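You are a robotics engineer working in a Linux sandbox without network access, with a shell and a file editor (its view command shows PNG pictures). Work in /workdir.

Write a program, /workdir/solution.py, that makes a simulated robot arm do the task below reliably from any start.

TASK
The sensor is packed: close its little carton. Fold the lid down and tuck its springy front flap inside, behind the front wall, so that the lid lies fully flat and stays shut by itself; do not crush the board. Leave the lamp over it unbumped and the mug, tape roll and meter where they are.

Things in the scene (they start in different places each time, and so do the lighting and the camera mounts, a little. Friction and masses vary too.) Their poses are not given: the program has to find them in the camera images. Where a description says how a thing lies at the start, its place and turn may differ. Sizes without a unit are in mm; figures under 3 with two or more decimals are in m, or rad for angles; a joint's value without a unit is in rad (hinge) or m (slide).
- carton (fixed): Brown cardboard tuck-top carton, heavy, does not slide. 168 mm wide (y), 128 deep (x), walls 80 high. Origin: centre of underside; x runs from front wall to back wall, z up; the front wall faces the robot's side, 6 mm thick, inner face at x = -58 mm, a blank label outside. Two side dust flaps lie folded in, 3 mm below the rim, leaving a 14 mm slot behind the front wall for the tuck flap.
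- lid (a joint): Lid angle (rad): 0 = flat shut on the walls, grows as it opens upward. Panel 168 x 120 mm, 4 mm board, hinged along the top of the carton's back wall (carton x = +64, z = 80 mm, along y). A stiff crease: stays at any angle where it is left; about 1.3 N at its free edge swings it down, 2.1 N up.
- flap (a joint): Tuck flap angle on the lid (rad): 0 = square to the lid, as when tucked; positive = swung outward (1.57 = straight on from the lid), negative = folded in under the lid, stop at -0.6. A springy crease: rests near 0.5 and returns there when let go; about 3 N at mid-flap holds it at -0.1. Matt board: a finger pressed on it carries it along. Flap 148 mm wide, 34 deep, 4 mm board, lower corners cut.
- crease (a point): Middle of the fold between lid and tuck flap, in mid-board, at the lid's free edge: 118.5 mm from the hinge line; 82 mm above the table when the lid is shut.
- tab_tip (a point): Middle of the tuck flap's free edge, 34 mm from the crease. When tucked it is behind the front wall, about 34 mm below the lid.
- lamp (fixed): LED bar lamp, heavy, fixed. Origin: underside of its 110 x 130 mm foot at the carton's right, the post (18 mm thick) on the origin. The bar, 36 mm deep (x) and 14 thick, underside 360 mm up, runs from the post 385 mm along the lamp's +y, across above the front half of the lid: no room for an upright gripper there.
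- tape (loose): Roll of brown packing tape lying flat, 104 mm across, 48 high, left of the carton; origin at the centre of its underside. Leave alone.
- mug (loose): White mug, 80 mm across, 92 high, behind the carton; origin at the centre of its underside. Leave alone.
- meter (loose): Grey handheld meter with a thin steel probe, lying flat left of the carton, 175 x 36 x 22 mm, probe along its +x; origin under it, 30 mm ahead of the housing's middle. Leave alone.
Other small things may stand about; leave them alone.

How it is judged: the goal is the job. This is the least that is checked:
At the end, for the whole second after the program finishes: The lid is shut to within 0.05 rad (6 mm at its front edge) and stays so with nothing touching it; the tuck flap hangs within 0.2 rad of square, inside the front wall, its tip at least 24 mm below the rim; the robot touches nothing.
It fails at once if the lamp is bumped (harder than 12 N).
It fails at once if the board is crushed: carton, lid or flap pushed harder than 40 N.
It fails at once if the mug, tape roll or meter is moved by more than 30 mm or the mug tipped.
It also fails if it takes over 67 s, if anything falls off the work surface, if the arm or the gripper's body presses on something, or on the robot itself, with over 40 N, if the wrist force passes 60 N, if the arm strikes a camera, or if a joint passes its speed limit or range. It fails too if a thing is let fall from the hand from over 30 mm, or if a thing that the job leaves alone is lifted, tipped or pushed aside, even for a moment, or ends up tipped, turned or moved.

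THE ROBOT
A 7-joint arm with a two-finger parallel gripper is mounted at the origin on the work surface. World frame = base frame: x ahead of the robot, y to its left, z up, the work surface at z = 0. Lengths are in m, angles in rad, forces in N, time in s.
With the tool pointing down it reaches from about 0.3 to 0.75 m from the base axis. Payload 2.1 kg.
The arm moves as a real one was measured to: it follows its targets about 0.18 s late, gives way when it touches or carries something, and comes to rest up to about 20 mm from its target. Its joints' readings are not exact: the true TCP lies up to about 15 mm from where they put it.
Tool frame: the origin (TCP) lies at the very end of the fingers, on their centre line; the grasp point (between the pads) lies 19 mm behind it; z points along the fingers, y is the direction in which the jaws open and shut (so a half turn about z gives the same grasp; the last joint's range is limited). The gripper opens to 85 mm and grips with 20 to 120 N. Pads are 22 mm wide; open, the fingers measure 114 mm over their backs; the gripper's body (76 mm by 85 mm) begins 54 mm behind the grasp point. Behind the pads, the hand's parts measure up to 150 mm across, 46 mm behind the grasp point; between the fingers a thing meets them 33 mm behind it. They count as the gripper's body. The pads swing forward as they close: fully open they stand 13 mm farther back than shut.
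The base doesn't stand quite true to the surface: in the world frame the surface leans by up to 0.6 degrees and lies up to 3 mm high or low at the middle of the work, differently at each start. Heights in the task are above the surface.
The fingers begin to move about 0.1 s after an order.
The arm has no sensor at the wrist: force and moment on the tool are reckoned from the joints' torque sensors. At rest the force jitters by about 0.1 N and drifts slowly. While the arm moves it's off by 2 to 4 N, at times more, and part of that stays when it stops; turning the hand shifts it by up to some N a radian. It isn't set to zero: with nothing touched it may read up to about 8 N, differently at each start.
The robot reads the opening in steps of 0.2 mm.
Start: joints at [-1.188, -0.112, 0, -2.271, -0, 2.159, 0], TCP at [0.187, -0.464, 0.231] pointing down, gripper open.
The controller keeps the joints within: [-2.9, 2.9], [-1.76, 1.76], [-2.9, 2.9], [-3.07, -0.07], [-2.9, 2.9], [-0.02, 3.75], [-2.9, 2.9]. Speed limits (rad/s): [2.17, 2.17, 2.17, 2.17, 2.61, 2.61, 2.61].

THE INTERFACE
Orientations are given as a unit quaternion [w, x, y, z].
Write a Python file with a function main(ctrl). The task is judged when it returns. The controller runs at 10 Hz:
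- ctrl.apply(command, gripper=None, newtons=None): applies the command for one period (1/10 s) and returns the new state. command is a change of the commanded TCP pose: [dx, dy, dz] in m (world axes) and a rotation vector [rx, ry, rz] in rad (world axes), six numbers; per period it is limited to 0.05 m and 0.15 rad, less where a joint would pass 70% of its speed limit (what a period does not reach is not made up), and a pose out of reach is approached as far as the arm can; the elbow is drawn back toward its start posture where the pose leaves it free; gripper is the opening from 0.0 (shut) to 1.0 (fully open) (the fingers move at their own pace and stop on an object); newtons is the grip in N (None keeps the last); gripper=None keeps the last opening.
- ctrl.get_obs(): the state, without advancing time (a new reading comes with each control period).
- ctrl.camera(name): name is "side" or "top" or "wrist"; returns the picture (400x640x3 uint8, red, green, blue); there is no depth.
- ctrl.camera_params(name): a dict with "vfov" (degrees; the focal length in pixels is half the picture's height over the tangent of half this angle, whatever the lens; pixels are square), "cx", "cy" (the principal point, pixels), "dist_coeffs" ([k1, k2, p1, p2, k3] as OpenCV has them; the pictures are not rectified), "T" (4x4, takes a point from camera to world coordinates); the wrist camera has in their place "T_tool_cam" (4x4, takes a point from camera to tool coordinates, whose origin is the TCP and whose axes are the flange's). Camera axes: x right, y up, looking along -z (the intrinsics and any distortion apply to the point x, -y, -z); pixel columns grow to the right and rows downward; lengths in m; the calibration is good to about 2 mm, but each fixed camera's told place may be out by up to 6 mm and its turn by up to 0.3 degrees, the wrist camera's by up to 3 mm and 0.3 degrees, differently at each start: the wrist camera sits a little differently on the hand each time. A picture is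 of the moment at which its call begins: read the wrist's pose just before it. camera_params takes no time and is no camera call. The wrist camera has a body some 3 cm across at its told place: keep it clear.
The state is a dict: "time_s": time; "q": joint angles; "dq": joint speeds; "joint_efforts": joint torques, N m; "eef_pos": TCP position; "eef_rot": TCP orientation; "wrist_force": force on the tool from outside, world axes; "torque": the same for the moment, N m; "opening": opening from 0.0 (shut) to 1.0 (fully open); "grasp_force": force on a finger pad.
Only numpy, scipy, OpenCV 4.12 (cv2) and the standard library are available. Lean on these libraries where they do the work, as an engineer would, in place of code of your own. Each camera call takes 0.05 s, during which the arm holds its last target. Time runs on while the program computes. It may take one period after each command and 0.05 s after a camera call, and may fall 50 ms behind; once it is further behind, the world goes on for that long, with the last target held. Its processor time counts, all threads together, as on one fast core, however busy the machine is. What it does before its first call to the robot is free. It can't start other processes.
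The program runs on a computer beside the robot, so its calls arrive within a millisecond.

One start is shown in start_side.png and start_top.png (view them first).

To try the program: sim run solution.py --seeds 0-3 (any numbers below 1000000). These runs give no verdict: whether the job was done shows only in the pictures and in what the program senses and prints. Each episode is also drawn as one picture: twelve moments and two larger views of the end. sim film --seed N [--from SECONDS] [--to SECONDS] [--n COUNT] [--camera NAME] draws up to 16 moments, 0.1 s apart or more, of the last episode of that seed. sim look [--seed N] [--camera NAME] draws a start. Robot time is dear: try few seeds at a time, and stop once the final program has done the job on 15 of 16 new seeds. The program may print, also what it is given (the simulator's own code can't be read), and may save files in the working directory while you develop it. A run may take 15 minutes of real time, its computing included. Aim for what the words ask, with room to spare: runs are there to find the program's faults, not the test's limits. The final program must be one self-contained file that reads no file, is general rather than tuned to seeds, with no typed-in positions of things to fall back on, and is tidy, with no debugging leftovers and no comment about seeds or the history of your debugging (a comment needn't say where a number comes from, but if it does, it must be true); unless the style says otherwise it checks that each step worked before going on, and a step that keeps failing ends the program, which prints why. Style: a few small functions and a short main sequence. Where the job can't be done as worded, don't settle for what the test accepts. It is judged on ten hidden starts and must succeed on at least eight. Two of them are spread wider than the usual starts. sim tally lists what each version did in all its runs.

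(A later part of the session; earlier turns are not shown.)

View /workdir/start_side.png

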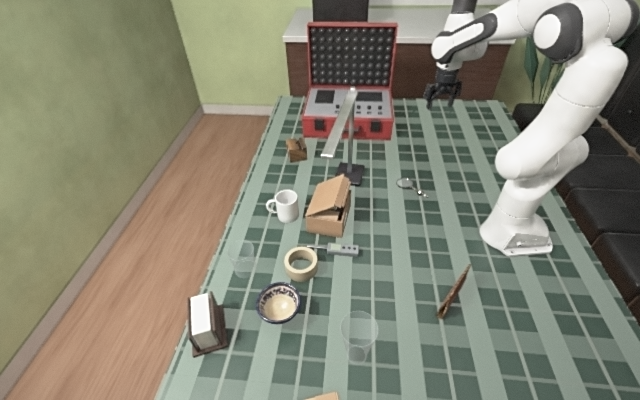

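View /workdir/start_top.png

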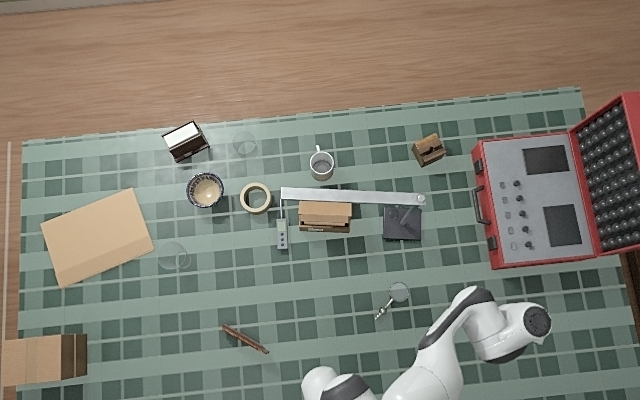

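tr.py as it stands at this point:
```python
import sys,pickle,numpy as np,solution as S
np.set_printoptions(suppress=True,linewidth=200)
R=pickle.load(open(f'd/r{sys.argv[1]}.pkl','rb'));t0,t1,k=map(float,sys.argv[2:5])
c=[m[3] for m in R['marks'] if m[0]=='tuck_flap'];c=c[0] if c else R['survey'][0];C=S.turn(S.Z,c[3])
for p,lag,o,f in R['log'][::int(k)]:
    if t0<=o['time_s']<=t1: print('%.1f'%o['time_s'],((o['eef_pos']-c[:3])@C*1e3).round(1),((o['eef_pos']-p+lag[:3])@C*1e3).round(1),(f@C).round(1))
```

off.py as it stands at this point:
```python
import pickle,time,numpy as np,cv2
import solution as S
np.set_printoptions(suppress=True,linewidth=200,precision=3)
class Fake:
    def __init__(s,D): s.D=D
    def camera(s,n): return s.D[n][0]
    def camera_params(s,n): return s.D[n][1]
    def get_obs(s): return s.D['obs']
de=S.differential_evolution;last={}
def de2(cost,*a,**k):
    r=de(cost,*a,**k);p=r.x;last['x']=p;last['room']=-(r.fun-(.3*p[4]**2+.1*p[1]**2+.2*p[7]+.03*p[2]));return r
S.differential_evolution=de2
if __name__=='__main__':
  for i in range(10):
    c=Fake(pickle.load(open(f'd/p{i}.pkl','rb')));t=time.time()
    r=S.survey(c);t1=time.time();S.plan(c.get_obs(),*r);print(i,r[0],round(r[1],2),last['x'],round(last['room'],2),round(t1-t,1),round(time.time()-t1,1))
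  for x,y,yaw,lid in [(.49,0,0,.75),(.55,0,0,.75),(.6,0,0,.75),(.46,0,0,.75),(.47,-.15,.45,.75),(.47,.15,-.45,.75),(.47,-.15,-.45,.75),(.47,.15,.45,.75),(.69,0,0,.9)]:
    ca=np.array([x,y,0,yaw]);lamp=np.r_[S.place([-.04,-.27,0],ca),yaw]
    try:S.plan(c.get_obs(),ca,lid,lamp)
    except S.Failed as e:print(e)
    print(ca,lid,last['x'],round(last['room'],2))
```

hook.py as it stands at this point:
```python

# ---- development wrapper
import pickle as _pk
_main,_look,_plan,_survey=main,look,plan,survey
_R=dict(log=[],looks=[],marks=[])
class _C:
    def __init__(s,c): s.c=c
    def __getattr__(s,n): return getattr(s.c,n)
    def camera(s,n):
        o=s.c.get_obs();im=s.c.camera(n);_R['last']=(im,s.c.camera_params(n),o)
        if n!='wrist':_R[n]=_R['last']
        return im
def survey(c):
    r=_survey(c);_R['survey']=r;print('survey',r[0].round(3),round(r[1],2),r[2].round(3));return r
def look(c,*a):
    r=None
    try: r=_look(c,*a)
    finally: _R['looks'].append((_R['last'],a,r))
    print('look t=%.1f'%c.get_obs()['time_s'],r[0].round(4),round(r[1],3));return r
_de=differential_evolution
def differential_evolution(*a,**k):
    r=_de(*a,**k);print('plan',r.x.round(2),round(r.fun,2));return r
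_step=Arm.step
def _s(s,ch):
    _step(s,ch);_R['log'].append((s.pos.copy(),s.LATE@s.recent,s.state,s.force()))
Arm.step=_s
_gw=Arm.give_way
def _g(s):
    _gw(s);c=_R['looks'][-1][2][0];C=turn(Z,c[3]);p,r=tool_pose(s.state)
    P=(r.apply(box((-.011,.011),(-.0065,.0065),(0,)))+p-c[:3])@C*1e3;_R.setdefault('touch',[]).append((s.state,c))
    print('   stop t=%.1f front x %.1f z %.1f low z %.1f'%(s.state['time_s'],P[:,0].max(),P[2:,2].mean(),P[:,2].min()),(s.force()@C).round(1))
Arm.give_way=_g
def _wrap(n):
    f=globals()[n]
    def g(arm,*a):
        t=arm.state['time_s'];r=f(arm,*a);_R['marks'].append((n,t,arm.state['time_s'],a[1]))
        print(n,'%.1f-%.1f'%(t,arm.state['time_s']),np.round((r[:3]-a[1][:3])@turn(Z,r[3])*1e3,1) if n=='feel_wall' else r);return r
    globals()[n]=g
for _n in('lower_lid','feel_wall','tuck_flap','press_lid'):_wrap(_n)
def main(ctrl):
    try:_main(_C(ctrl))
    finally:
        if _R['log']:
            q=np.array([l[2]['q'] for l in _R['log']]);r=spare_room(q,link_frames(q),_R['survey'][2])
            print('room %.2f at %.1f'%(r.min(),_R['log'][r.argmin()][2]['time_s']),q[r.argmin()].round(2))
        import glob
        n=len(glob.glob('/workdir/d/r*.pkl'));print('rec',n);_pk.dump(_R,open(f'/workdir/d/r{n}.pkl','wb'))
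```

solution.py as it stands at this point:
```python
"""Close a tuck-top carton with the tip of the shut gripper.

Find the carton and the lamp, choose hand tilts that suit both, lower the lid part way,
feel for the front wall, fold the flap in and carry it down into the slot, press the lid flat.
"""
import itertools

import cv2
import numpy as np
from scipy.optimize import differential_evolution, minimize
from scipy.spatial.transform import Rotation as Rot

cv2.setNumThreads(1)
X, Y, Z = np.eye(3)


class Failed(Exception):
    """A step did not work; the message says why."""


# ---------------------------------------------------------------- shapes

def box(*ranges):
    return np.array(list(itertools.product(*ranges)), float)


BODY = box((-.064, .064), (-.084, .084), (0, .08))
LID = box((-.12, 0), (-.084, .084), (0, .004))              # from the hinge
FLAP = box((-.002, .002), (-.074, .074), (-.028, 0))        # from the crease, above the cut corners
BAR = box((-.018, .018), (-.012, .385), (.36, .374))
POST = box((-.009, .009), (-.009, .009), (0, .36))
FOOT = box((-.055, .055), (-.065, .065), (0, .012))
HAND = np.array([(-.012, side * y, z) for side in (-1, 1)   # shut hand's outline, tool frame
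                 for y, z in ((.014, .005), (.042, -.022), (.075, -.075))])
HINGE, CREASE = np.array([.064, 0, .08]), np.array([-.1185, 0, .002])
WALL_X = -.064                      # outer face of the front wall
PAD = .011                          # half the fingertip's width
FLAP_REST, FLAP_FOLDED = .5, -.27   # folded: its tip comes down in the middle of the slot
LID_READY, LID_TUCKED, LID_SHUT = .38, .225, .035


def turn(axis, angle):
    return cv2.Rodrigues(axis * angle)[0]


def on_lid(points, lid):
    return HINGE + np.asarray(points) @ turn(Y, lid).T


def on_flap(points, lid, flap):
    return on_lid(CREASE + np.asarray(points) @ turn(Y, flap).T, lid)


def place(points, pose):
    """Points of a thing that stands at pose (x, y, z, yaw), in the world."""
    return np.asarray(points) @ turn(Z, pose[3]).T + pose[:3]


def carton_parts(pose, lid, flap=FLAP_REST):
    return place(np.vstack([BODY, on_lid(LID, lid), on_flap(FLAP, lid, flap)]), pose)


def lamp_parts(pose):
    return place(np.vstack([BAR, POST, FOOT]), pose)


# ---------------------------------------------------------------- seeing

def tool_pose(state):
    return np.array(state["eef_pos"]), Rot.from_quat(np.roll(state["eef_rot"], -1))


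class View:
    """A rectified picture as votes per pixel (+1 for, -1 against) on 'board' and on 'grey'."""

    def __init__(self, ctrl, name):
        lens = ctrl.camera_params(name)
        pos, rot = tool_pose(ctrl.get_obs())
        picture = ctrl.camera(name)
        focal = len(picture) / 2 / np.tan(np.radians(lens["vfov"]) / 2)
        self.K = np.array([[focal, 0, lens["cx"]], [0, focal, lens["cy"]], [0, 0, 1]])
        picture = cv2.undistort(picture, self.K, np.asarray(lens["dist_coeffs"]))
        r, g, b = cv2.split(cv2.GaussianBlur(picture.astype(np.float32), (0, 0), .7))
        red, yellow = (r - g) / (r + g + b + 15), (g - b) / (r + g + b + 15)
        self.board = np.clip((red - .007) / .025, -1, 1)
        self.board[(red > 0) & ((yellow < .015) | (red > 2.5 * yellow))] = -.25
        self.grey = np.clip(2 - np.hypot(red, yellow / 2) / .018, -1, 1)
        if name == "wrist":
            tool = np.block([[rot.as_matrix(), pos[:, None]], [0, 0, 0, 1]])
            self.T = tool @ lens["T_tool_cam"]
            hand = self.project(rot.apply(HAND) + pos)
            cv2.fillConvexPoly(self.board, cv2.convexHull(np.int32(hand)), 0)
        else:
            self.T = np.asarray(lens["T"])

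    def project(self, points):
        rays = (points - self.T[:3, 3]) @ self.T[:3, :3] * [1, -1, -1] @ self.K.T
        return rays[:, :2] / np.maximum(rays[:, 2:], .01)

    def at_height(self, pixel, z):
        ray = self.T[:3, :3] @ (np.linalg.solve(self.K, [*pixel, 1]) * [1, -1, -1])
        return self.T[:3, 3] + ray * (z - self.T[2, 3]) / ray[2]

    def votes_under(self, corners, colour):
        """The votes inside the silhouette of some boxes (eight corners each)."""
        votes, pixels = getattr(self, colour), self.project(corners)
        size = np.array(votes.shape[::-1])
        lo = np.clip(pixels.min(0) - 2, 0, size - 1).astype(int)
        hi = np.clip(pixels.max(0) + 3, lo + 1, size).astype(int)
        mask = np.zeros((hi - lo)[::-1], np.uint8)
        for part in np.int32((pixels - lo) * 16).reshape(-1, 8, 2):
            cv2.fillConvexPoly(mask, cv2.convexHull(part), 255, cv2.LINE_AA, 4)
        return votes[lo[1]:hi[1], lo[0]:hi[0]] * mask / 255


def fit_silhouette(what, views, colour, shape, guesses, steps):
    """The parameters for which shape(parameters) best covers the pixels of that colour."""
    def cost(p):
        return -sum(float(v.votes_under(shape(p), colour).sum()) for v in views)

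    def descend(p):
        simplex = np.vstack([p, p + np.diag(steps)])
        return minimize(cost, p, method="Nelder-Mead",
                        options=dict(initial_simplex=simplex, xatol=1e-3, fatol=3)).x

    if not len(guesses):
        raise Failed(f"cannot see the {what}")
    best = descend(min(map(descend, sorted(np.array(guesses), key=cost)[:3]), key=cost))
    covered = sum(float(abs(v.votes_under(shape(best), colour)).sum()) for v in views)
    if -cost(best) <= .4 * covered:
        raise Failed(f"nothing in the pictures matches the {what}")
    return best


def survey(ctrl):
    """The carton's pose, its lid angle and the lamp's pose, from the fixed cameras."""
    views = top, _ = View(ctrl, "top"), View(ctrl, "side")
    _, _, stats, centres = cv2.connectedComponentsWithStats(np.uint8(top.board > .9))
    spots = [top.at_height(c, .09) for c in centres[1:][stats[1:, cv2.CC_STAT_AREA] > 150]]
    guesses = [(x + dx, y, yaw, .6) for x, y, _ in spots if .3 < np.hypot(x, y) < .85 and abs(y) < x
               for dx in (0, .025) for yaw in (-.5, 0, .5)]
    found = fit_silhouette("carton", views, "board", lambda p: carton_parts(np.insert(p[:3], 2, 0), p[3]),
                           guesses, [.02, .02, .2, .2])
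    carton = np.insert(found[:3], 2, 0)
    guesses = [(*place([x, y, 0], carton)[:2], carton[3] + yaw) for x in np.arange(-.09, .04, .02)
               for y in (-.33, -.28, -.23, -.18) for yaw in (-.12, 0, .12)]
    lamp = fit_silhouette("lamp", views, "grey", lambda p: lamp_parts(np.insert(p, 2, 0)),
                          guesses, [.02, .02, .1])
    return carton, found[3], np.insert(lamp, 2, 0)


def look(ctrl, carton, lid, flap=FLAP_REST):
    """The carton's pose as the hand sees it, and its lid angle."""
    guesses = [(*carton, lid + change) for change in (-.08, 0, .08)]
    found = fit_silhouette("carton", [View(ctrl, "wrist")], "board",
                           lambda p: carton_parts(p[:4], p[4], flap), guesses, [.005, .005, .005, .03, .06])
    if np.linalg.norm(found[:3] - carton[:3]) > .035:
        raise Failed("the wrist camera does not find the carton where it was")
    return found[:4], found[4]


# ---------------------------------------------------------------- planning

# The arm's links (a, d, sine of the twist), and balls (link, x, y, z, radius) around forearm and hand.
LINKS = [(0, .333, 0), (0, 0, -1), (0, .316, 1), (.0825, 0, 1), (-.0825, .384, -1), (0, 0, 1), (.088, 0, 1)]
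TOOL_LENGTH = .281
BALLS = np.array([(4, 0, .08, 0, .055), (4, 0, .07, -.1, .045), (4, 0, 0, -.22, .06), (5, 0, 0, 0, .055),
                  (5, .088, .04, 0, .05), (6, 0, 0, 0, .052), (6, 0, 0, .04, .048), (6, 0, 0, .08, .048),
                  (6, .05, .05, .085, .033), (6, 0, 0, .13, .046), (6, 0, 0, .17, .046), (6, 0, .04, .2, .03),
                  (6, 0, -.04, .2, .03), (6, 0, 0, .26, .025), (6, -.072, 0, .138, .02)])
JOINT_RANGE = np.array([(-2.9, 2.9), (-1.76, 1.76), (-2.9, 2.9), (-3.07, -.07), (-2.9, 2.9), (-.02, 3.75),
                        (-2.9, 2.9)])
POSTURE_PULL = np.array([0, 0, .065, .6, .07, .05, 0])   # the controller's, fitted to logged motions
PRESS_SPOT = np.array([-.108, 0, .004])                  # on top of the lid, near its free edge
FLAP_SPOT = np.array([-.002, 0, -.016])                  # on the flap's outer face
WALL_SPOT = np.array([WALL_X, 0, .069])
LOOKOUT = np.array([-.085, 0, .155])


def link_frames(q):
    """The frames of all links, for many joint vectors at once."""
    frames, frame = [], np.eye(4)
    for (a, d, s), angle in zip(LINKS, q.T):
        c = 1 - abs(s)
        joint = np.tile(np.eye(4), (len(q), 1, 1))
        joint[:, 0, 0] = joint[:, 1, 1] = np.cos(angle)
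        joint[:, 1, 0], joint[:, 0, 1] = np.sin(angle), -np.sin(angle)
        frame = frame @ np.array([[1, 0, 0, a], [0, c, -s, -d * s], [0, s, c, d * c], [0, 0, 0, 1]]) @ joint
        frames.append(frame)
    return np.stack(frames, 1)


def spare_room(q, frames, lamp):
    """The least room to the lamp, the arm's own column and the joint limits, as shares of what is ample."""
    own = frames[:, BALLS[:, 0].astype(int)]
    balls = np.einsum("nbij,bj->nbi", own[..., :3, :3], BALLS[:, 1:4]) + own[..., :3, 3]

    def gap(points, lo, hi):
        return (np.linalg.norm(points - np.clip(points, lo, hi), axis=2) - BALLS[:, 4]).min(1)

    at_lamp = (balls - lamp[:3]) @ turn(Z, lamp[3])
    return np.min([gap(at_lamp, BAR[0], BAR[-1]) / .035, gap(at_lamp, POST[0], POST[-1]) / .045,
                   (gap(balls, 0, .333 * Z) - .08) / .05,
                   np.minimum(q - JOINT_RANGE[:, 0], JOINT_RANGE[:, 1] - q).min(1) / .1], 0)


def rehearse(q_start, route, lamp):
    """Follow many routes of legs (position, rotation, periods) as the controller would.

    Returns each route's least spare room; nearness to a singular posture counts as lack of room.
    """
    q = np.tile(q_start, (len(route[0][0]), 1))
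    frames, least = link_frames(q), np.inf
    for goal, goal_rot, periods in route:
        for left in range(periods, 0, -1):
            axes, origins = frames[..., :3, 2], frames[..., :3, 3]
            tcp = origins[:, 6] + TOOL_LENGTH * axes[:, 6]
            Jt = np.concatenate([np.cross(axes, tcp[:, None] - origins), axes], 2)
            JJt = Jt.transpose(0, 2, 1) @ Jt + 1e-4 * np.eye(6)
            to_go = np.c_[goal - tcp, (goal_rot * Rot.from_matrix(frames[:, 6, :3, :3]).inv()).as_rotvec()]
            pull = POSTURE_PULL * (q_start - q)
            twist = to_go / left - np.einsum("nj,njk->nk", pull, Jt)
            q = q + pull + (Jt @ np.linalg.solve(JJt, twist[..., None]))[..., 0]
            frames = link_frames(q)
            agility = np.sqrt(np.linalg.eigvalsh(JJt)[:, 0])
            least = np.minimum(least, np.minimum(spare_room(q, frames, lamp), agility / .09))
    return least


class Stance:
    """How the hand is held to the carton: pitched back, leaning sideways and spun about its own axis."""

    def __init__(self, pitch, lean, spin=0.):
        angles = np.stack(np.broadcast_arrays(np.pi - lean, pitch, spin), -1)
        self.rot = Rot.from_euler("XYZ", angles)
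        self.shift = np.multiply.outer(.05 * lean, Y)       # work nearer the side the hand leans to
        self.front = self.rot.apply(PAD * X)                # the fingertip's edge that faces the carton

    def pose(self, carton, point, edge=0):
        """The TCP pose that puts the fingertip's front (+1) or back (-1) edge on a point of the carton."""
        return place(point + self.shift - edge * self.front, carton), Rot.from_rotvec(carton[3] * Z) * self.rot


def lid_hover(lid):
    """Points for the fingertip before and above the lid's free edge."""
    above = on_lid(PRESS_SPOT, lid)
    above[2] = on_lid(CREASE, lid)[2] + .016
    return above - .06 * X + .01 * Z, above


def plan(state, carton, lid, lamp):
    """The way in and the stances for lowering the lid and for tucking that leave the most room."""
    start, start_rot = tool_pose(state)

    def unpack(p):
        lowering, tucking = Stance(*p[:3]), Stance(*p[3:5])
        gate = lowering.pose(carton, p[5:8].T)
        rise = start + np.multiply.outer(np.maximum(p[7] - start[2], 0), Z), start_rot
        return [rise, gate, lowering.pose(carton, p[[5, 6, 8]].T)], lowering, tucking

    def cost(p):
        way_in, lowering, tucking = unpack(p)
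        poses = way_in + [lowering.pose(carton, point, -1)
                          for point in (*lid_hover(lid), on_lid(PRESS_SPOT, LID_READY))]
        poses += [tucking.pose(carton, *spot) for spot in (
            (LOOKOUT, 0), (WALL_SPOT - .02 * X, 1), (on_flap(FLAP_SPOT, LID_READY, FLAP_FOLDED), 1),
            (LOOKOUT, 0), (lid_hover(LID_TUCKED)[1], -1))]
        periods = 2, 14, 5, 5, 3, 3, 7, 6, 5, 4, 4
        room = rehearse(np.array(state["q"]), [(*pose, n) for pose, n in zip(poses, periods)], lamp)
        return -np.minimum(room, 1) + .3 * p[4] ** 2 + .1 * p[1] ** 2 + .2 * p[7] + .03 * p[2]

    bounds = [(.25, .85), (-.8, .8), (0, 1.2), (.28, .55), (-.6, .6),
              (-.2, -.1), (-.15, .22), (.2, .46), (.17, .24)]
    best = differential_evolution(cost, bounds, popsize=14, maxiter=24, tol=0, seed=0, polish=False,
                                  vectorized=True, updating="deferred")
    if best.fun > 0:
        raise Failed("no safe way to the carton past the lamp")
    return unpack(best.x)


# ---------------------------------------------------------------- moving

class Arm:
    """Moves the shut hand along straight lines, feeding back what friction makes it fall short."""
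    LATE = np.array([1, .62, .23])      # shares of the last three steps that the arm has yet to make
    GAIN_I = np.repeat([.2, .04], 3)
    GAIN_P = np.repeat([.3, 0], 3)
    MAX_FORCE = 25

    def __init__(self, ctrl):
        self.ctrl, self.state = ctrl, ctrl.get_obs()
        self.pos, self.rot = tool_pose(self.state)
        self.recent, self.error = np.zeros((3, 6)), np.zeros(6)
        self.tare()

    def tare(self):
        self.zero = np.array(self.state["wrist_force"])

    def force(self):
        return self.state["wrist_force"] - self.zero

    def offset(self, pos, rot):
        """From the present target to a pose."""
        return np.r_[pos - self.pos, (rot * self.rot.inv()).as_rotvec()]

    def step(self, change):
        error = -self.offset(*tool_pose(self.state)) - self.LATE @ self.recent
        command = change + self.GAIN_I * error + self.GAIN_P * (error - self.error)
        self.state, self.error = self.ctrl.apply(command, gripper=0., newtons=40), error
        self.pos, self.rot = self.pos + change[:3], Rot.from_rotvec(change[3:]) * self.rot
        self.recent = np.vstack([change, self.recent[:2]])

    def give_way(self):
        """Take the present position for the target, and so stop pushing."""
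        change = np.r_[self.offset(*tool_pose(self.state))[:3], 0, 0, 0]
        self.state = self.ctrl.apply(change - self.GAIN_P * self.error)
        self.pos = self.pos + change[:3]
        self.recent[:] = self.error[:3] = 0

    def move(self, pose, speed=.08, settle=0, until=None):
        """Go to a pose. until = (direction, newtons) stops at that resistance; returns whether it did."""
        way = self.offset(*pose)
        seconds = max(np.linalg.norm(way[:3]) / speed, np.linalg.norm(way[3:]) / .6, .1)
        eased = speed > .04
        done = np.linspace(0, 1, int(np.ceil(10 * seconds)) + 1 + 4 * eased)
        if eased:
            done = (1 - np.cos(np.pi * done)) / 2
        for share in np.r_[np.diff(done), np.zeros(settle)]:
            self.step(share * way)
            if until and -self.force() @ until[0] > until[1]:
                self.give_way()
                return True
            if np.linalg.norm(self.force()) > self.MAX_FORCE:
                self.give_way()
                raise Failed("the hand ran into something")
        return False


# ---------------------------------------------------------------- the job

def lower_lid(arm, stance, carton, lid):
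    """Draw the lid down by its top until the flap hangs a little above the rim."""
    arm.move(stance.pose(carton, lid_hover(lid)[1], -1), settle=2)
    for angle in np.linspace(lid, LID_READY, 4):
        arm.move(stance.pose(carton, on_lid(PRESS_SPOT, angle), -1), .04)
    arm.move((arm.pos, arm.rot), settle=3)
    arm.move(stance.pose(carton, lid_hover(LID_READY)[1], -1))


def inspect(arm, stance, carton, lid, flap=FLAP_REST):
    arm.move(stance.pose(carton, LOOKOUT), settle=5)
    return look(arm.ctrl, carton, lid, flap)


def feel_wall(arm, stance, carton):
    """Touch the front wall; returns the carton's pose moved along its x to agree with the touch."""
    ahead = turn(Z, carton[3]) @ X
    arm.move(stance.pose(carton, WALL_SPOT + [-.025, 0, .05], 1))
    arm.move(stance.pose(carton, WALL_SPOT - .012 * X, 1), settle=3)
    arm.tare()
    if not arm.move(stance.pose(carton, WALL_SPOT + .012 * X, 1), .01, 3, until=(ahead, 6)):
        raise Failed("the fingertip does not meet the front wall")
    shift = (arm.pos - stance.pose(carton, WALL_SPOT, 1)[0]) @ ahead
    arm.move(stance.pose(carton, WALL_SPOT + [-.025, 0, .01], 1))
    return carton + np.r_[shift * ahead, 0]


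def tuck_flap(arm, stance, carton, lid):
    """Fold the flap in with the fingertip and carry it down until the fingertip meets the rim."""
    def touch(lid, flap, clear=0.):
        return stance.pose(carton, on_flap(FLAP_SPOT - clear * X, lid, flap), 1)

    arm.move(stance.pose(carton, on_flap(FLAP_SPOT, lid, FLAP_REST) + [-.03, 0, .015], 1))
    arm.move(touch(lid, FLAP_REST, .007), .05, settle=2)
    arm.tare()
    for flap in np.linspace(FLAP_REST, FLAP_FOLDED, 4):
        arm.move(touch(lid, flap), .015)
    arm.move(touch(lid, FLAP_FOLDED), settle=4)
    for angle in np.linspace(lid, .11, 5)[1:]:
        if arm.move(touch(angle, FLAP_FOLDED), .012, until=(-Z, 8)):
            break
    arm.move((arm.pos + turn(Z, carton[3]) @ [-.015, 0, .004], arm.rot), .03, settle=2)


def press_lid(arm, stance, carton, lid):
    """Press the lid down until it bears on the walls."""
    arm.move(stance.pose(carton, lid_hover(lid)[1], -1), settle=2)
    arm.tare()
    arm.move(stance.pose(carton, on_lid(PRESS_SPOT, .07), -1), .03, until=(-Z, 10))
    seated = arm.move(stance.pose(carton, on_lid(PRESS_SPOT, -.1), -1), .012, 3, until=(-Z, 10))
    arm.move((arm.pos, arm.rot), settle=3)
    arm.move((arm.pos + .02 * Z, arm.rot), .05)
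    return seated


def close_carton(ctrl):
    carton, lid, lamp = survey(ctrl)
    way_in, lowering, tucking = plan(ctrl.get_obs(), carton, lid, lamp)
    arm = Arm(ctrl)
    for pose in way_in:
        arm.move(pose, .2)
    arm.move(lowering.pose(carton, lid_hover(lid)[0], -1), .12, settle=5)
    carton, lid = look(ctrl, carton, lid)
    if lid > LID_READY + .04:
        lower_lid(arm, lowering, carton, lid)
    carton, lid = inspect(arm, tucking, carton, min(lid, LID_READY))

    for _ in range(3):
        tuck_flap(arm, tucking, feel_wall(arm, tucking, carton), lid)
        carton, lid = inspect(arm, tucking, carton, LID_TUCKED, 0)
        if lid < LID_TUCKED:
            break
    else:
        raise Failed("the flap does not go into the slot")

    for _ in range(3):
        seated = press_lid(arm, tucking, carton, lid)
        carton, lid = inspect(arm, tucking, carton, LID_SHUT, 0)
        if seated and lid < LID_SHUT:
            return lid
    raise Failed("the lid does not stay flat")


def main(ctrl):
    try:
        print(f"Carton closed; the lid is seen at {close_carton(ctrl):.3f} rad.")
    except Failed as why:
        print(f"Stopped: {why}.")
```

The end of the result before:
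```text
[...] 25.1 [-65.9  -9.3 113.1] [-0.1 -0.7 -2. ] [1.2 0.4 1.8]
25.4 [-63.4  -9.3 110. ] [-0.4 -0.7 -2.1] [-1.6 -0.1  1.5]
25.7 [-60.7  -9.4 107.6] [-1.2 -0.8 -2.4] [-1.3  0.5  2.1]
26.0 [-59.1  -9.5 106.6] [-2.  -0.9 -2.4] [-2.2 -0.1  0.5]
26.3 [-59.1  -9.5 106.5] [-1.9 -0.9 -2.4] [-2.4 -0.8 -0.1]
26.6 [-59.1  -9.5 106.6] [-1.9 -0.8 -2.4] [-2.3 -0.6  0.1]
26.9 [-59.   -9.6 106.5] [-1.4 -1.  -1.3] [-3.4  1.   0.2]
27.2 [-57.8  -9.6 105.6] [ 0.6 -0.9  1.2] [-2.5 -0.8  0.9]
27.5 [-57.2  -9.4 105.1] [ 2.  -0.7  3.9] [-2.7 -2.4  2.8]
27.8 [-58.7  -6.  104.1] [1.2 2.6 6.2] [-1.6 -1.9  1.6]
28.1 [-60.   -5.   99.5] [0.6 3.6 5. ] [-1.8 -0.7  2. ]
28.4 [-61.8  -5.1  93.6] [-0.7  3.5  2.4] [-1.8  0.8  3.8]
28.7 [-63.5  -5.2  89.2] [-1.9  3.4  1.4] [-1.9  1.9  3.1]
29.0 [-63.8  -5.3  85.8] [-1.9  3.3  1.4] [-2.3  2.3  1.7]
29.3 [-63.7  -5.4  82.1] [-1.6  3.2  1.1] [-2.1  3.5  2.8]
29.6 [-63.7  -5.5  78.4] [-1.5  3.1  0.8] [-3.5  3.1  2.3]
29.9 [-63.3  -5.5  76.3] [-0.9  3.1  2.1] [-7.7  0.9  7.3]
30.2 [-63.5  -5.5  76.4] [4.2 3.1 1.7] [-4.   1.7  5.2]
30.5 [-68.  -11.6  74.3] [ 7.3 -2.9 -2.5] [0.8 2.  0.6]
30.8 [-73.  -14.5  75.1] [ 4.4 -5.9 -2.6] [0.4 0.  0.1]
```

```bash
cd /workdir; python3 tr.py 1 22.5 24 1;echo; python3 tr.py 1 28 33 2; echo; python3 tr.py 1 36.5 40 1; echo;python3 tr.py 3 34.5 38 1; echo; python3 tr.py 4 24 27.5 2;echo; python3 tr.py 4 31.5 34.5 1
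```

```text
22.5 [-81.   -5.8  64.1] [-1.1 -0.5  0.8] [-0.1  1.  -0.2]
22.6 [-79.7  -6.   64. ] [-0.7 -0.6  0.6] [-0.  -0.3 -0.6]
22.7 [-78.7  -6.2  63.7] [-0.6 -0.8  0.4] [ 0.8 -0.5 -1.6]
22.8 [-77.7  -6.2  63.6] [-0.6 -0.8  0.3] [-0.1  1.3 -0.5]
22.9 [-76.7  -5.9  63.6] [-0.6 -0.6  0.2] [-0.3  0.4  0. ]
23.0 [-75.6  -5.7  63.7] [-0.5 -0.3  0.3] [ 0.2 -1.   0.8]
23.1 [-74.5  -5.5  63.7] [-0.3 -0.2  0.4] [ 0.3 -1.4  0.2]
23.2 [-73.4  -5.5  63.7] [-0.2 -0.2  0.4] [-2.8 -0.1  0.7]
23.3 [-73.5  -5.6  63.1] [-1.2 -0.2 -0.2] [-3.   0.1  2. ]
23.4 [-73.5  -5.6  62.7] [-2.2 -0.2 -0.7] [-4.3 -0.2  3.2]
23.5 [-73.5  -5.6  62.3] [-3.1 -0.2 -1.1] [-5.9 -0.2  5. ]
23.6 [-73.4  -5.6  61.8] [-4.  -0.2 -1.5] [-7.2 -1.6  5.6]
23.8 [-73.4  -5.5  61.3] [ 0.   0.1 -0.5] [-8.2 -2.8  6.3]
23.9 [-73.4  -5.6  61.3] [ 0.4  0.  -0.7] [-8.1 -1.9  6.1]

28.1 [-60.8  -4.5 107.3] [1.  0.9 0.4] [-3.7  0.9  1.8]
28.3 [-59.4  -4.5 106. ] [-0.1  0.9  0.2] [-3.7  1.1  1.8]
28.5 [-58.5  -4.5 105.5] [-0.3  0.9  0.1] [-2.9  0.8  2.1]
28.7 [-58.2  -4.5 105.3] [-0.   0.8 -0.1] [-2.7  2.4  2. ]
28.9 [-58.   -4.5 105.2] [ 0.2  0.9 -0.2] [-3.8  2.3  2.2]
29.1 [-57.9  -4.6 105.1] [ 0.3  0.8 -0.3] [-3.7  2.   2.4]
29.3 [-57.9  -4.5 105. ] [0.4 0.9 0.1] [-3.3  1.8  2.2]
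29.5 [-58.9  -4.4 103.2] [-0.1  1.   0.2] [-3.7  0.9  2.2]
29.7 [-59.8  -4.3 100.5] [-0.4  1.  -0.2] [-2.7  1.9  1. ]
29.9 [-60.4  -4.3  97.9] [-0.6  1.1 -0.5] [-4.5  2.5  2.1]
30.1 [-61.   -4.3  95.5] [-0.7  1.1 -0.7] [-3.6  1.8  2.5]
30.3 [-61.6  -4.2  93. ] [-0.9  1.2 -0.8] [-3.5  2.   2.6]
30.5 [-62.1  -4.2  90.6] [-1.   1.2 -1. ] [-3.   1.9  2.4]
30.7 [-62.   -4.2  88.7] [-0.6  1.2 -0.6] [-4.2  2.3  3.6]
30.9 [-62.4  -4.1  86.2] [-0.7  1.2 -0.7] [-4.5  1.2  3.5]
31.1 [-62.9  -4.1  83.7] [-1.   1.3 -1. ] [-4.1  1.6  2.3]
31.3 [-63.3  -4.1  81.4] [-1.2  1.3 -1. ] [-3.4  2.4  1.4]
31.5 [-63.7  -4.   79. ] [-1.4  1.3 -1. ] [-4.9  2.4  2.4]
31.7 [-64.   -4.   76.8] [-1.7  1.4 -0.9] [-4.4  2.6  2.3]
31.9 [-64.4  -4.   74.7] [-2.   1.4 -0.7] [-3.2  2.8  2.3]
32.1 [-64.5  -4.   73.5] [-1.2  1.4 -0.2] [-4.   3.1  2.3]
32.3 [-64.6  -5.   74.6] [ 3.1  0.4 -0.1] [-1.5  2.6  0.1]
32.5 [-67.3  -7.2  77.1] [ 5.5 -1.8  1.1] [-0.5  0.3 -0.9]
32.7 [-74.7  -5.8  76.8] [ 2.2 -0.5 -0.2] [-1.4  2.1  1.1]
32.9 [-76.7  -6.2  77. ] [ 0.7 -0.8 -0.6] [-2.2  0.2  0.4]

36.6 [-25.8  -3.9 116.2] [4.7 2.9 3.7] [-1.3 -0.1  0.7]
36.7 [-26.5  -4.8 112.1] [4.1 2.  2.7] [-1.8 -0.7 -0.4]
36.8 [-28.1  -5.2 107.7] [2.6 1.6 1.2] [-0.5 -1.  -0. ]
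36.9 [-29.7  -5.1 103.6] [1.1 1.7 0.1] [ 0.1  0.5 -0.2]
37.0 [-30.7  -4.9 100. ] [ 0.2  1.9 -0.5] [-1.1 -0.6 -0.6]
37.1 [-31.   -5.1  97.6] [-0.   1.7 -0.6] [-0.6 -0.5 -1.4]
37.2 [-30.7  -5.5  96.4] [ 0.3  1.3 -0.3] [-0.7 -0.8  0.5]
37.3 [-30.4  -5.6  95.5] [ 0.7  1.2 -0. ] [-1.1 -2.1  2.4]
37.4 [-30.   -5.4  94.9] [1.1 1.4 0.5] [-1.1 -2.   2.5]
37.5 [-30.   -5.3  93.9] [1.1 1.4 0.6] [-0.9 -1.   2.8]
37.6 [-30.3  -5.4  92.6] [0.9 1.4 0.5] [-1.3 -1.3  1.5]
37.7 [-30.5  -5.3  91.4] [0.6 1.5 0.4] [-2.  -1.8  2.4]
37.8 [-30.7  -5.3  90.1] [0.5 1.5 0.3] [-1.8 -2.3  2.9]
37.9 [-30.9  -5.3  88.9] [0.3 1.5 0.2] [-1.8 -1.   2. ]
38.0 [-31.   -5.3  87.7] [0.2 1.5 0.2] [-2.2 -0.1  0.5]
38.1 [-31.2  -5.3  86.5] [0.1 1.5 0.2] [-2.8 -0.1  1. ]
38.2 [-31.4  -5.3  85.5] [-0.1  1.5  0.2] [-0.8 -1.4  1.1]
38.3 [-31.5  -5.3  84.4] [-0.2  1.5  0.3] [ 1.1 -0.9  1. ]
38.4 [-31.6  -5.3  83.4] [-0.3  1.5  0.5] [ 0.6 -0.2  2.3]
38.5 [-31.7  -5.3  82.5] [-0.4  1.5  0.7] [ 0.1 -0.5  1.5]
38.6 [-31.9  -5.3  81.6] [-0.5  1.5  0.9] [-0.1  0.2  1.5]
38.7 [-31.9  -5.4  81. ] [-0.5  1.4  1.1] [-1.4  0.5  0.7]
38.8 [-32.   -5.4  80.7] [-0.6  1.4  1. ] [-0.2  0.1  0.9]
38.9 [-32.   -5.4  80.5] [-0.6  1.4  0.8] [-0.2  0.1  0.8]
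39.0 [-32.   -5.4  80.3] [-0.6  1.4  0.7] [-0.1  1.   0.7]
39.1 [-32.   -5.4  80.3] [-0.6  1.4  0.7] [-0.7  0.9  1.3]
39.2 [-31.9  -5.4  80.3] [-0.5  1.4  0.6] [-1.3  1.4  1.6]
39.3 [-31.9  -5.4  80.3] [-0.5  1.4  0.6] [-1.6  1.1  1.8]
39.4 [-31.9  -5.4  80.2] [-0.5  1.4  0.6] [-1.9  1.3  2. ]
39.5 [-31.9  -5.4  80.2] [-0.4  1.4  0.5] [-2.   1.1  2.4]
39.6 [-31.9  -5.4  80.2] [-0.5  1.4  0.5] [-2.4  1.5  2.6]
39.7 [-31.8  -5.4  80.1] [-0.4  1.4  0.5] [-2.8  1.2  3.2]
39.8 [-31.8  -5.4  80.1] [-0.4  1.4  0.2] [-2.9  1.5  3.3]
39.9 [-31.8  -5.5  80.2] [-0.3  1.3 -0.6] [-3.4  2.3  2.8]
40.0 [-31.   -6.4  81.4] [ 0.4  0.4 -1.2] [-1.1 -0.1 -1.7]

34.5 [-29.6  -7.6 121.5] [1.7 4.2 4.4] [ 0.8 -0.4 -0.5]
34.6 [-29.5  -8.6 119.8] [2.  3.2 5.7] [ 0.1  0.1 -1.2]
34.8 [-30.2  -9.5 117.5] [1.6 2.3 6.4] [-0.  -0.1 -1. ]
34.9 [-31.  -10.3 114.3] [1.  1.5 6.2] [ 1.6 -0.3 -0.2]
35.0 [-31.8 -11.1 110.6] [0.5 0.7 5.4] [ 1.1 -1.4 -1.1]
35.0 [-32.4 -11.8 106.5] [0.1 0.1 4.3] [ 0.4 -0.4  0.3]
35.1 [-33.1 -11.7 102.8] [-0.4  0.1  3.6] [ 0.1 -1.3  0.6]
35.2 [-34.  -11.8  99.8] [-1.2  0.1  2.8] [ 1.8 -1.3  0.2]
35.4 [-34.6 -11.8  97.7] [-1.7  0.   2.3] [ 1.8 -1.2  0.5]
35.5 [-34.9 -11.8  96.2] [-1.9 -0.   1.9] [2.1 0.5 1.2]
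35.5 [-35.1 -11.8  94.6] [-2.1  0.   1.6] [ 1.2 -0.7  1.4]
35.6 [-35.3 -11.8  93. ] [-2.3  0.   1.1] [ 1.8 -1.4  0.8]
35.8 [-35.5 -11.8  91.4] [-2.5 -0.   0.6] [ 0.4 -0.1  0.8]
35.9 [-35.7 -11.8  89.6] [-2.6  0.  -0. ] [ 1.  -0.8  0.7]
36.0 [-35.8 -11.8  87.9] [-2.7  0.  -0.6] [ 0.3 -0.5  0.6]
36.0 [-35.9 -11.8  86.3] [-2.8  0.  -1. ] [ 0.5 -0.7  0.9]
36.1 [-36.  -11.8  84.8] [-2.9  0.  -1.4] [ 0.7 -0.1  0.2]
36.2 [-36.1 -11.8  83.4] [-2.9  0.1 -1.7] [ 0.5 -0.1  0.8]
36.4 [-36.  -11.7  82.8] [-2.8  0.1 -1.2] [-3.  -2.1  6. ]
36.5 [-36.1 -11.8  82.9] [-2.8  0.   0.1] [-1.5 -1.2  3.8]
36.5 [-36.1 -11.8  82.7] [-2.8  0.1  1.1] [-3.1 -3.4  5.5]
36.6 [-36.1 -11.8  82.6] [-2.8 -0.   2.1] [-3.7 -3.   6.1]
36.8 [-36.1 -11.8  82.5] [-2.8  0.   3.1] [-5.4 -4.3  8.5]
36.9 [-36.1 -11.8  82.4] [-2.8 -0.   3.8] [-6.1 -5.   9.2]
37.0 [-36.1 -11.8  82.3] [-2.8 -0.   4. ] [-7.5 -5.8 10.2]
37.1 [-36.2 -12.1  82.6] [-0.1 -0.2  0.2] [-4.1 -2.   3.7]
37.2 [-36.2 -12.   82.6] [-0.1 -0.2  0.3] [-4.1 -2.8  4.5]
37.4 [-36.2 -12.   82.6] [-0.1 -0.2  0.3] [-5.4 -2.9  5.7]
37.5 [-36.2 -12.   82.6] [-0.1 -0.2  0.3] [-5.2 -3.2  5.3]
37.5 [-36.2 -12.   82.6] [-0.1 -0.2  0.3] [-4.7 -4.   5.5]
37.6 [-36.2 -12.   82.6] [-0.1 -0.2  0.3] [-4.9 -3.6  5.5]
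37.8 [-36.2 -12.   82.6] [-0.1 -0.2  0.3] [-4.4 -3.9  5.6]
37.9 [-36.2 -12.1  82.6] [-0.1 -0.2  0.3] [-4.7 -3.5  5.7]
38.0 [-36.2 -12.   82.6] [-0.1 -0.2  0.3] [-4.7 -3.6  6. ]

24.1 [-60.  -12.2 105. ] [-1.1  0.4 -0.5] [-5.  -0.6  1.4]
24.2 [-59.6 -12.3 104.8] [-0.4  0.4  0.5] [-5.  -0.8  1.9]
24.4 [-59.4 -12.3 103.8] [0.3 0.4 1.7] [-5.  -1.2  2.1]
24.6 [-60.2 -12.3 101. ] [-0.   0.4  1.1] [-3.9  0.   2.2]
24.9 [-61.1 -12.3  97.7] [-0.4  0.4 -0. ] [-4.9  0.3  3. ]
25.1 [-61.7 -12.2  94.9] [-0.6  0.5 -0.5] [-5.   1.5  3.5]
25.2 [-62.1 -12.2  92.7] [-0.7  0.5 -0.5] [-5.7  1.5  3.5]
25.4 [-62.4 -12.2  90.6] [-0.6  0.5 -0.4] [-4.8  2.4  2.3]
25.6 [-62.7 -12.2  88.3] [-0.6  0.5 -0.4] [-4.4  1.8  1. ]
25.9 [-63.  -12.2  85.9] [-0.7  0.5 -0.6] [-4.6  0.6  1.9]
26.1 [-63.2 -12.2  83.5] [-0.7  0.5 -0.7] [-6.   0.4  1.2]
26.2 [-63.4 -12.2  81.3] [-0.7  0.5 -0.7] [-5.4  1.   1.5]
26.4 [-63.5 -12.2  79. ] [-0.8  0.5 -0.7] [-5.6  0.5  1.2]
26.6 [-63.1 -12.2  77.5] [-0.4  0.5  0.1] [-8.7  1.3  4.6]
26.9 [-63.1 -12.2  77.4] [-0.2  0.5  2.2] [-10.1   2.    6.5]
27.1 [-63.1 -12.3  77.3] [2.7 0.3 2.3] [-10.3   1.8   7.1]
27.2 [-63.3 -12.4  77.2] [7.5 0.3 0.9] [-8.   2.8  8.6]
27.4 [-63.8 -12.5  77.2] [11.9  0.2 -0.5] [-3.6  2.9  6.2]

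31.6 [-34.6 -16.3 112.7] [ 1.2 -0.8  2.8] [ 0.7 -0.  -1.6]
31.7 [-35.6 -16.2 108.7] [ 0.5 -0.7  1.8] [ 2.   0.  -0.6]
31.8 [-36.7 -15.9 104.4] [-0.5 -0.5  0.5] [ 1.1 -1.1 -1. ]
31.9 [-37.5 -15.6 100.6] [-1.2 -0.1 -0.4] [1.6 0.5 0.5]
32.0 [-37.7 -15.6  98.4] [-1.2 -0.1  0.5] [-1.  -1.3  1.3]
32.1 [-37.9 -15.6  97. ] [-1.3 -0.1  1.4] [-0.1 -0.6  1.7]
32.2 [-37.9 -15.5  95.9] [-1.3  0.   1.8] [-0.6 -1.1  2. ]
32.3 [-37.8 -15.4  94.7] [-1.2  0.1  1.8] [ 0.3 -1.6  1.9]
32.4 [-37.5 -15.2  93.3] [-0.8  0.3  1.6] [-0.9 -1.1  2.5]
32.5 [-37.2 -14.9  91.8] [-0.5  0.5  1.1] [-0.1 -0.4  2.2]
32.6 [-36.9 -14.8  90.1] [-0.2  0.7  0.6] [ 0.2 -0.3  1.4]
32.7 [-36.8 -14.6  88.5] [-0.   0.8  0.1] [-0.3 -1.3  1.4]
32.8 [-36.8 -14.6  87. ] [-0.   0.8 -0.2] [ 0.  -0.9  1.9]
32.9 [-36.9 -14.7  85.7] [-0.1  0.8 -0.3] [0.9 0.5 1.5]
33.0 [-36.9 -14.7  84.7] [-0.1  0.8 -0.2] [ 0.4 -0.8  0.7]
33.1 [-36.9 -14.8  83.9] [-0.   0.7  0.1] [-1.5 -1.   3.1]
33.2 [-36.8 -14.8  83.9] [0.1 0.6 1.3] [-2.3 -0.2  2.6]
33.3 [-36.8 -14.9  83.8] [0.1 0.6 2.4] [-3.7 -0.1  4.5]
33.4 [-36.7 -14.9  83.7] [0.2 0.6 3.4] [-4.4 -0.3  6.4]
33.5 [-36.7 -15.   83.6] [0.2 0.5 4.4] [-5.9 -0.4  9.1]
33.6 [-36.7 -15.   83.4] [0.3 0.4 5.4] [-7.9 -0.1 11.2]
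33.8 [-36.7 -15.   83.4] [ 0. -0. -0.] [-9.2 -0.2 12.4]
33.9 [-36.7 -15.   83.4] [ 0. -0. -0.] [-9.1 -0.3 12.9]
34.0 [-36.7 -15.   83.4] [ 0. -0. -0.] [-9.  -0.1 13.1]
34.1 [-36.7 -15.   83.4] [-0.  -0.  -0.1] [-9.1 -0.1 13. ]
34.2 [-36.7 -15.   83.4] [ 0. -0. -0.] [-8.8 -0.1 13.1]
34.3 [-36.7 -15.   83.4] [ 0. -0. -0.] [-8.7 -0.2 12.9]
34.4 [-36.7 -15.   83.4] [ 0. -0. -0.] [-8.8 -0.1 13.3]
34.5 [-36.7 -15.   83.4] [-0.  0. -0.] [-8.7 -0.1 13. ]
```

```bash
cd /workdir; python3 - <<'E'
s=open('solution.py').read()
def rep(a,b):
    global s
    assert a in s,a
    s=s.replace(a,b)
rep("np.array([0, 0, .065, .6, .07, .05, 0])   # the controller's, fitted to logged motions","np.array([0, .106, .032, .63, .073, .01, 0])   # the controller's, fitted to logged motions")
rep('''JOINT_RANGE = np.array([(-2.9, 2.9), (-1.76, 1.76), (-2.9, 2.9), (-3.07, -.07), (-2.9, 2.9), (-.02, 3.75),
                        (-2.9, 2.9)])
''','''JOINT_MIN = np.array([-2.9, -1.76, -2.9, -3.07, -2.9, -.02, -2.9])
JOINT_MAX = np.array([2.9, 1.76, 2.9, -.07, 2.9, 3.75, 2.9])
JOINT_AMPLE = np.array([.4, .3, .4, .15, .4, .3, .4])
''')
rep("np.minimum(q - JOINT_RANGE[:, 0], JOINT_RANGE[:, 1] - q).min(1) / .1]","(np.minimum(q - JOINT_MIN, JOINT_MAX - q) / JOINT_AMPLE).min(1)]")
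rep("(position, rotation, periods)","(position, rotation, steps, seconds)")
rep('''goal_rot, periods in route:
        for left in range(periods, 0, -1):''','''goal_rot, steps, seconds in route:
        for left in range(steps, 0, -1):''')
rep("pull = POSTURE_PULL * (q_start - q)","pull = POSTURE_PULL * (q_start - q) * min(10 * seconds / steps, 8)")
rep('''        periods = 2, 14, 5, 5, 3, 3, 7, 6, 5, 4, 4
        room = rehearse(np.array(state["q"]), [(*pose, n) for pose, n in zip(poses, periods)], lamp)
''','''        legs = (2, 1), (12, 3.5), (4, 1.5), (4, 1.5), (3, 1.5), (3, 2), (6, 2.5), (6, 5), (6, 8), (3, 2), (4, 4)
        room = rehearse(np.array(state["q"]), [pose + leg for pose, leg in zip(poses, legs)], lamp)
''')
rep("FLAP_SPOT = np.array([-.002, 0, -.016])","FLAP_SPOT = np.array([-.002, 0, -.018])")
rep("WALL_SPOT = np.array([WALL_X, 0, .069])","WALL_SPOT = np.array([-.064, 0, .062])                   # on the front wall's outer face\nRIM_SPOT = np.array([-.06, 0, .082])                     # the slanted fingertip then rests on the rim")
rep("WALL_X = -.064                      # outer face of the front wall\n","")
a=s.index("def feel_wall");b=s.index("def main")
s=s[:a]+'''def feel(arm, stance, carton, spot, direction, what):
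    """Touch a spot of the carton; returns its pose, moved along that direction to agree with the touch."""
    way = turn(Z, carton[3]) @ direction
    arm.move(stance.pose(carton, spot - .011 * direction, 1), settle=3)
    arm.tare()
    if not arm.move(stance.pose(carton, spot + .018 * direction, 1), .012, 3, until=(way, 6)):
        raise Failed(f"the fingertip does not meet the {what}")
    return carton + np.r_[way * ((arm.pos - stance.pose(carton, spot, 1)[0]) @ way), 0]


def feel_carton(arm, stance, carton):
    """The carton's pose as the fingertip finds it: depth from the front wall, height from its rim."""
    arm.move(stance.pose(carton, WALL_SPOT + [-.025, 0, .05], 1))
    carton = feel(arm, stance, carton, WALL_SPOT, X, "front wall")
    arm.move(stance.pose(carton, WALL_SPOT - .01 * X, 1))
    arm.move(stance.pose(carton, RIM_SPOT + [-.014, 0, .011], 1))
    carton = feel(arm, stance, carton, RIM_SPOT, -Z, "rim")
    arm.move(stance.pose(carton, RIM_SPOT + [-.022, 0, .008], 1))
    return carton


def tuck_flap(arm, stance, carton, lid, fold):
    """Fold the flap in with the fingertip and carry it down until the fingertip meets the rim."""
    def touch(lid, flap, clear=0.):
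        return stance.pose(carton, on_flap(FLAP_SPOT - clear * X, lid, flap), 1)

    arm.move(stance.pose(carton, on_flap(FLAP_SPOT, lid, FLAP_REST) + [-.025, 0, .01], 1))
    arm.move(touch(lid, FLAP_REST, .005), .05, settle=2)
    arm.tare()
    for flap in np.linspace(FLAP_REST, fold, 4):
        arm.move(touch(lid, flap), .015)
    arm.pause(4)
    for angle in np.linspace(lid, .11, 5)[1:]:
        if arm.move(touch(angle, fold), .012, until=(-Z, 7)):
            break
    arm.move((arm.pos + turn(Z, carton[3]) @ [-.018, 0, .003], arm.rot), .03, settle=3)


def press_lid(arm, stance, carton, lid):
    """Press the lid down; returns whether it was felt to bear on the walls."""
    arm.move(stance.pose(carton, lid_hover(lid)[1], -1), settle=2)
    arm.tare()
    seated = (arm.move(stance.pose(carton, on_lid(PRESS_SPOT, .06), -1), .03, until=(-Z, 9))
              or arm.move(stance.pose(carton, on_lid(PRESS_SPOT, -.13), -1), .012, 5, until=(-Z, 9)))
    arm.pause(3)
    arm.move((arm.pos + .015 * Z, arm.rot), .05)
    return seated


def close_carton(ctrl):
    carton, lid, lamp = survey(ctrl)
    way_in, lowering, tucking = plan(ctrl.get_obs(), carton, lid, lamp)
    arm = Arm(ctrl)
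    for pose in way_in:
        arm.move(pose, .2)
    arm.move(lowering.pose(carton, lid_hover(lid)[0], -1), .12, settle=5)
    carton, lid = look(ctrl, carton, lid)
    if lid > LID_READY + .04:
        lower_lid(arm, lowering, carton, lid)
    carton, lid = inspect(arm, tucking, carton, min(lid, LID_READY))
    if lid > LID_READY + .15:
        raise Failed("the lid does not come down")
    felt = feel_carton(arm, tucking, carton)

    fold = FLAP_FOLDED
    for _ in range(3):
        tuck_flap(arm, tucking, felt, lid, fold)
        _, lid = inspect(arm, tucking, carton, LID_TUCKED, 0)
        if lid < LID_TUCKED:
            break
        fold += .1 if lid > LID_SLIPPED else -.1    # less fold needs less grip; more fold clears the rim
    else:
        raise Failed("the flap does not go into the slot")

    for _ in range(3):
        seated = press_lid(arm, tucking, felt, lid)
        _, lid = inspect(arm, tucking, carton, LID_SHUT, 0)
        if seated and lid < LID_SHUT:
            return lid
    raise Failed("the lid does not stay flat")


'''+s[b:]
rep("LID_READY, LID_TUCKED, LID_SHUT = .38, .225, .035","""LID_READY = .38                     # the flap hangs free, a little above the rim
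LID_SLIPPED = .31                   # above this the flap's tip has not reached the rim
LID_TUCKED = .225                   # below this it is past the rim
LID_SHUT = .035""")
rep("    arm.move((arm.pos, arm.rot), settle=3)\n","    arm.pause(3)\n")
rep('''    def move(self''','''    def pause(self, periods):
        self.move((self.pos, self.rot), .01, periods)

    def move(self''')
open('solution.py','w').write(s)
s=open('hook.py').read().replace("feel_wall","feel_carton")
a=s.index("            q=np.array([l[2]");b=s.index("        import glob")
s=s[:a]+'''            q=np.array([l[2]['q'] for l in _R['log']]);T=np.array([l[2]['time_s'] for l in _R['log']]);F=link_frames(q)
            lamp=_R['survey'][2].copy();c=[m[3] for m in _R['marks'] if m[0]=='tuck_flap']
            if c: lamp[:3]+=(c[0]-_R['survey'][0])[:3]
            own=F[:,BALLS[:,0].astype(int)];B=(np.einsum("nbij,bj->nbi",own[...,:3,:3],BALLS[:,1:4])+own[...,:3,3]-lamp[:3])@turn(Z,lamp[3])
            g=np.min([(np.linalg.norm(B-np.clip(B,b[0],b[-1]),axis=2)-BALLS[:,4]).min(1) for b in(BAR,POST)],0)
            z=F[...,:3,2];o=F[...,:3,3];sm=np.linalg.svd(np.concatenate([np.cross(z,(o[:,6]+.281*z[:,6])[:,None]-o),z],2))[1][:,-1]
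            print('lamp %.0f mm at %.1f; smin %.3f at %.1f; joint margins'%(g.min()*1e3,T[g.argmin()],sm.min(),T[sm.argmin()]),np.minimum(q-JOINT_MIN,JOINT_MAX-q).min(0).round(2))
'''+s[b:]
s=s.replace("c=_R['looks'][-1][2][0];","c=_R.get('c',_R['looks'][-1][2][0]);").replace("t=arm.state['time_s'];r=f","_R['c']=a[1];t=arm.state['time_s'];r=f")
open('hook.py','w').write(s)
E
OMP_NUM_THREADS=1 python3 off.py
```

```text
0 [ 0.512 -0.026  0.    -0.414] 0.59 [ 0.703  0.419  0.303  0.55   0.6   -0.185  0.176  0.323  0.202] 0.91 0.4 3.6
1 [0.536 0.092 0.    0.384] 0.69 [ 0.84  -0.185  0.038  0.533 -0.227 -0.127 -0.101  0.201  0.21 ] 1.0 0.3 3.6
2 [ 0.582  0.037  0.    -0.345] 0.5 [ 0.458  0.22   0.607  0.543  0.058 -0.178  0.062  0.291  0.213] 1.0 0.4 3.6
3 [ 0.65  -0.061  0.     0.048] 0.59 [ 0.725 -0.182  0.028  0.538 -0.246 -0.159 -0.105  0.206  0.206] 1.0 0.3 3.6
4 [ 0.625 -0.015  0.    -0.349] 0.63 [ 0.724  0.237  0.045  0.547  0.351 -0.119  0.125  0.322  0.217] 0.99 0.4 3.8
5 [ 0.56   0.147  0.    -0.18 ] 0.51 [ 0.81   0.142  0.064  0.544  0.481 -0.136  0.197  0.364  0.216] 1.0 0.4 3.4
6 [ 0.501 -0.131  0.    -0.123] 0.67 [ 0.667 -0.343  0.025  0.431 -0.315 -0.168 -0.099  0.201  0.198] 1.0 0.3 3.1
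7 [ 0.52   0.101  0.    -0.222] 0.72 [ 0.65   0.267  0.516  0.545  0.004 -0.13   0.111  0.333  0.22 ] 0.43 0.3 2.9
8 [0.489 0.062 0.    0.255] 0.74 [ 0.72  -0.363  0.014  0.407 -0.338 -0.1   -0.145  0.221  0.203] 1.0 0.3 3.7
9 [0.637 0.04  0.    0.263] 0.68 [ 0.799 -0.175  0.04   0.544 -0.197 -0.16  -0.132  0.201  0.185] 0.99 0.4 3.4
[0.49 0.   0.   0.  ] 0.75 [ 0.714 -0.487  0.125  0.545 -0.394 -0.12  -0.117  0.206  0.206] 0.67
[0.55 0.   0.   0.  ] 0.75 [ 0.831 -0.209  0.221  0.546 -0.338 -0.109 -0.145  0.221  0.192] 0.77
[0.6 0.  0.  0. ] 0.75 [ 0.823 -0.343  0.406  0.53  -0.298 -0.176 -0.138  0.204  0.172] 0.93
[0.46 0.   0.   0.  ] 0.75 [ 0.671 -0.562  0.208  0.47  -0.472 -0.101 -0.106  0.217  0.191] 0.51
[ 0.47 -0.15  0.    0.45] 0.75 [ 0.827  0.041  0.004  0.55  -0.311 -0.18  -0.113  0.204  0.191] 0.4
[ 0.47  0.15  0.   -0.45] 0.75 [ 0.662  0.145  0.675  0.541 -0.137 -0.168  0.135  0.408  0.209] 0.61
[ 0.47 -0.15  0.   -0.45] 0.75 [ 0.819  0.666  0.087  0.542  0.59  -0.125  0.104  0.33   0.185] 0.55
[0.47 0.15 0.   0.45] 0.75 [ 0.816 -0.223  0.033  0.55  -0.316 -0.103 -0.118  0.224  0.213] 0.65
[0.69 0.   0.   0.  ] 0.9 [ 0.839 -0.299  0.453  0.541 -0.331 -0.176 -0.139  0.221  0.185] 1.0
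```

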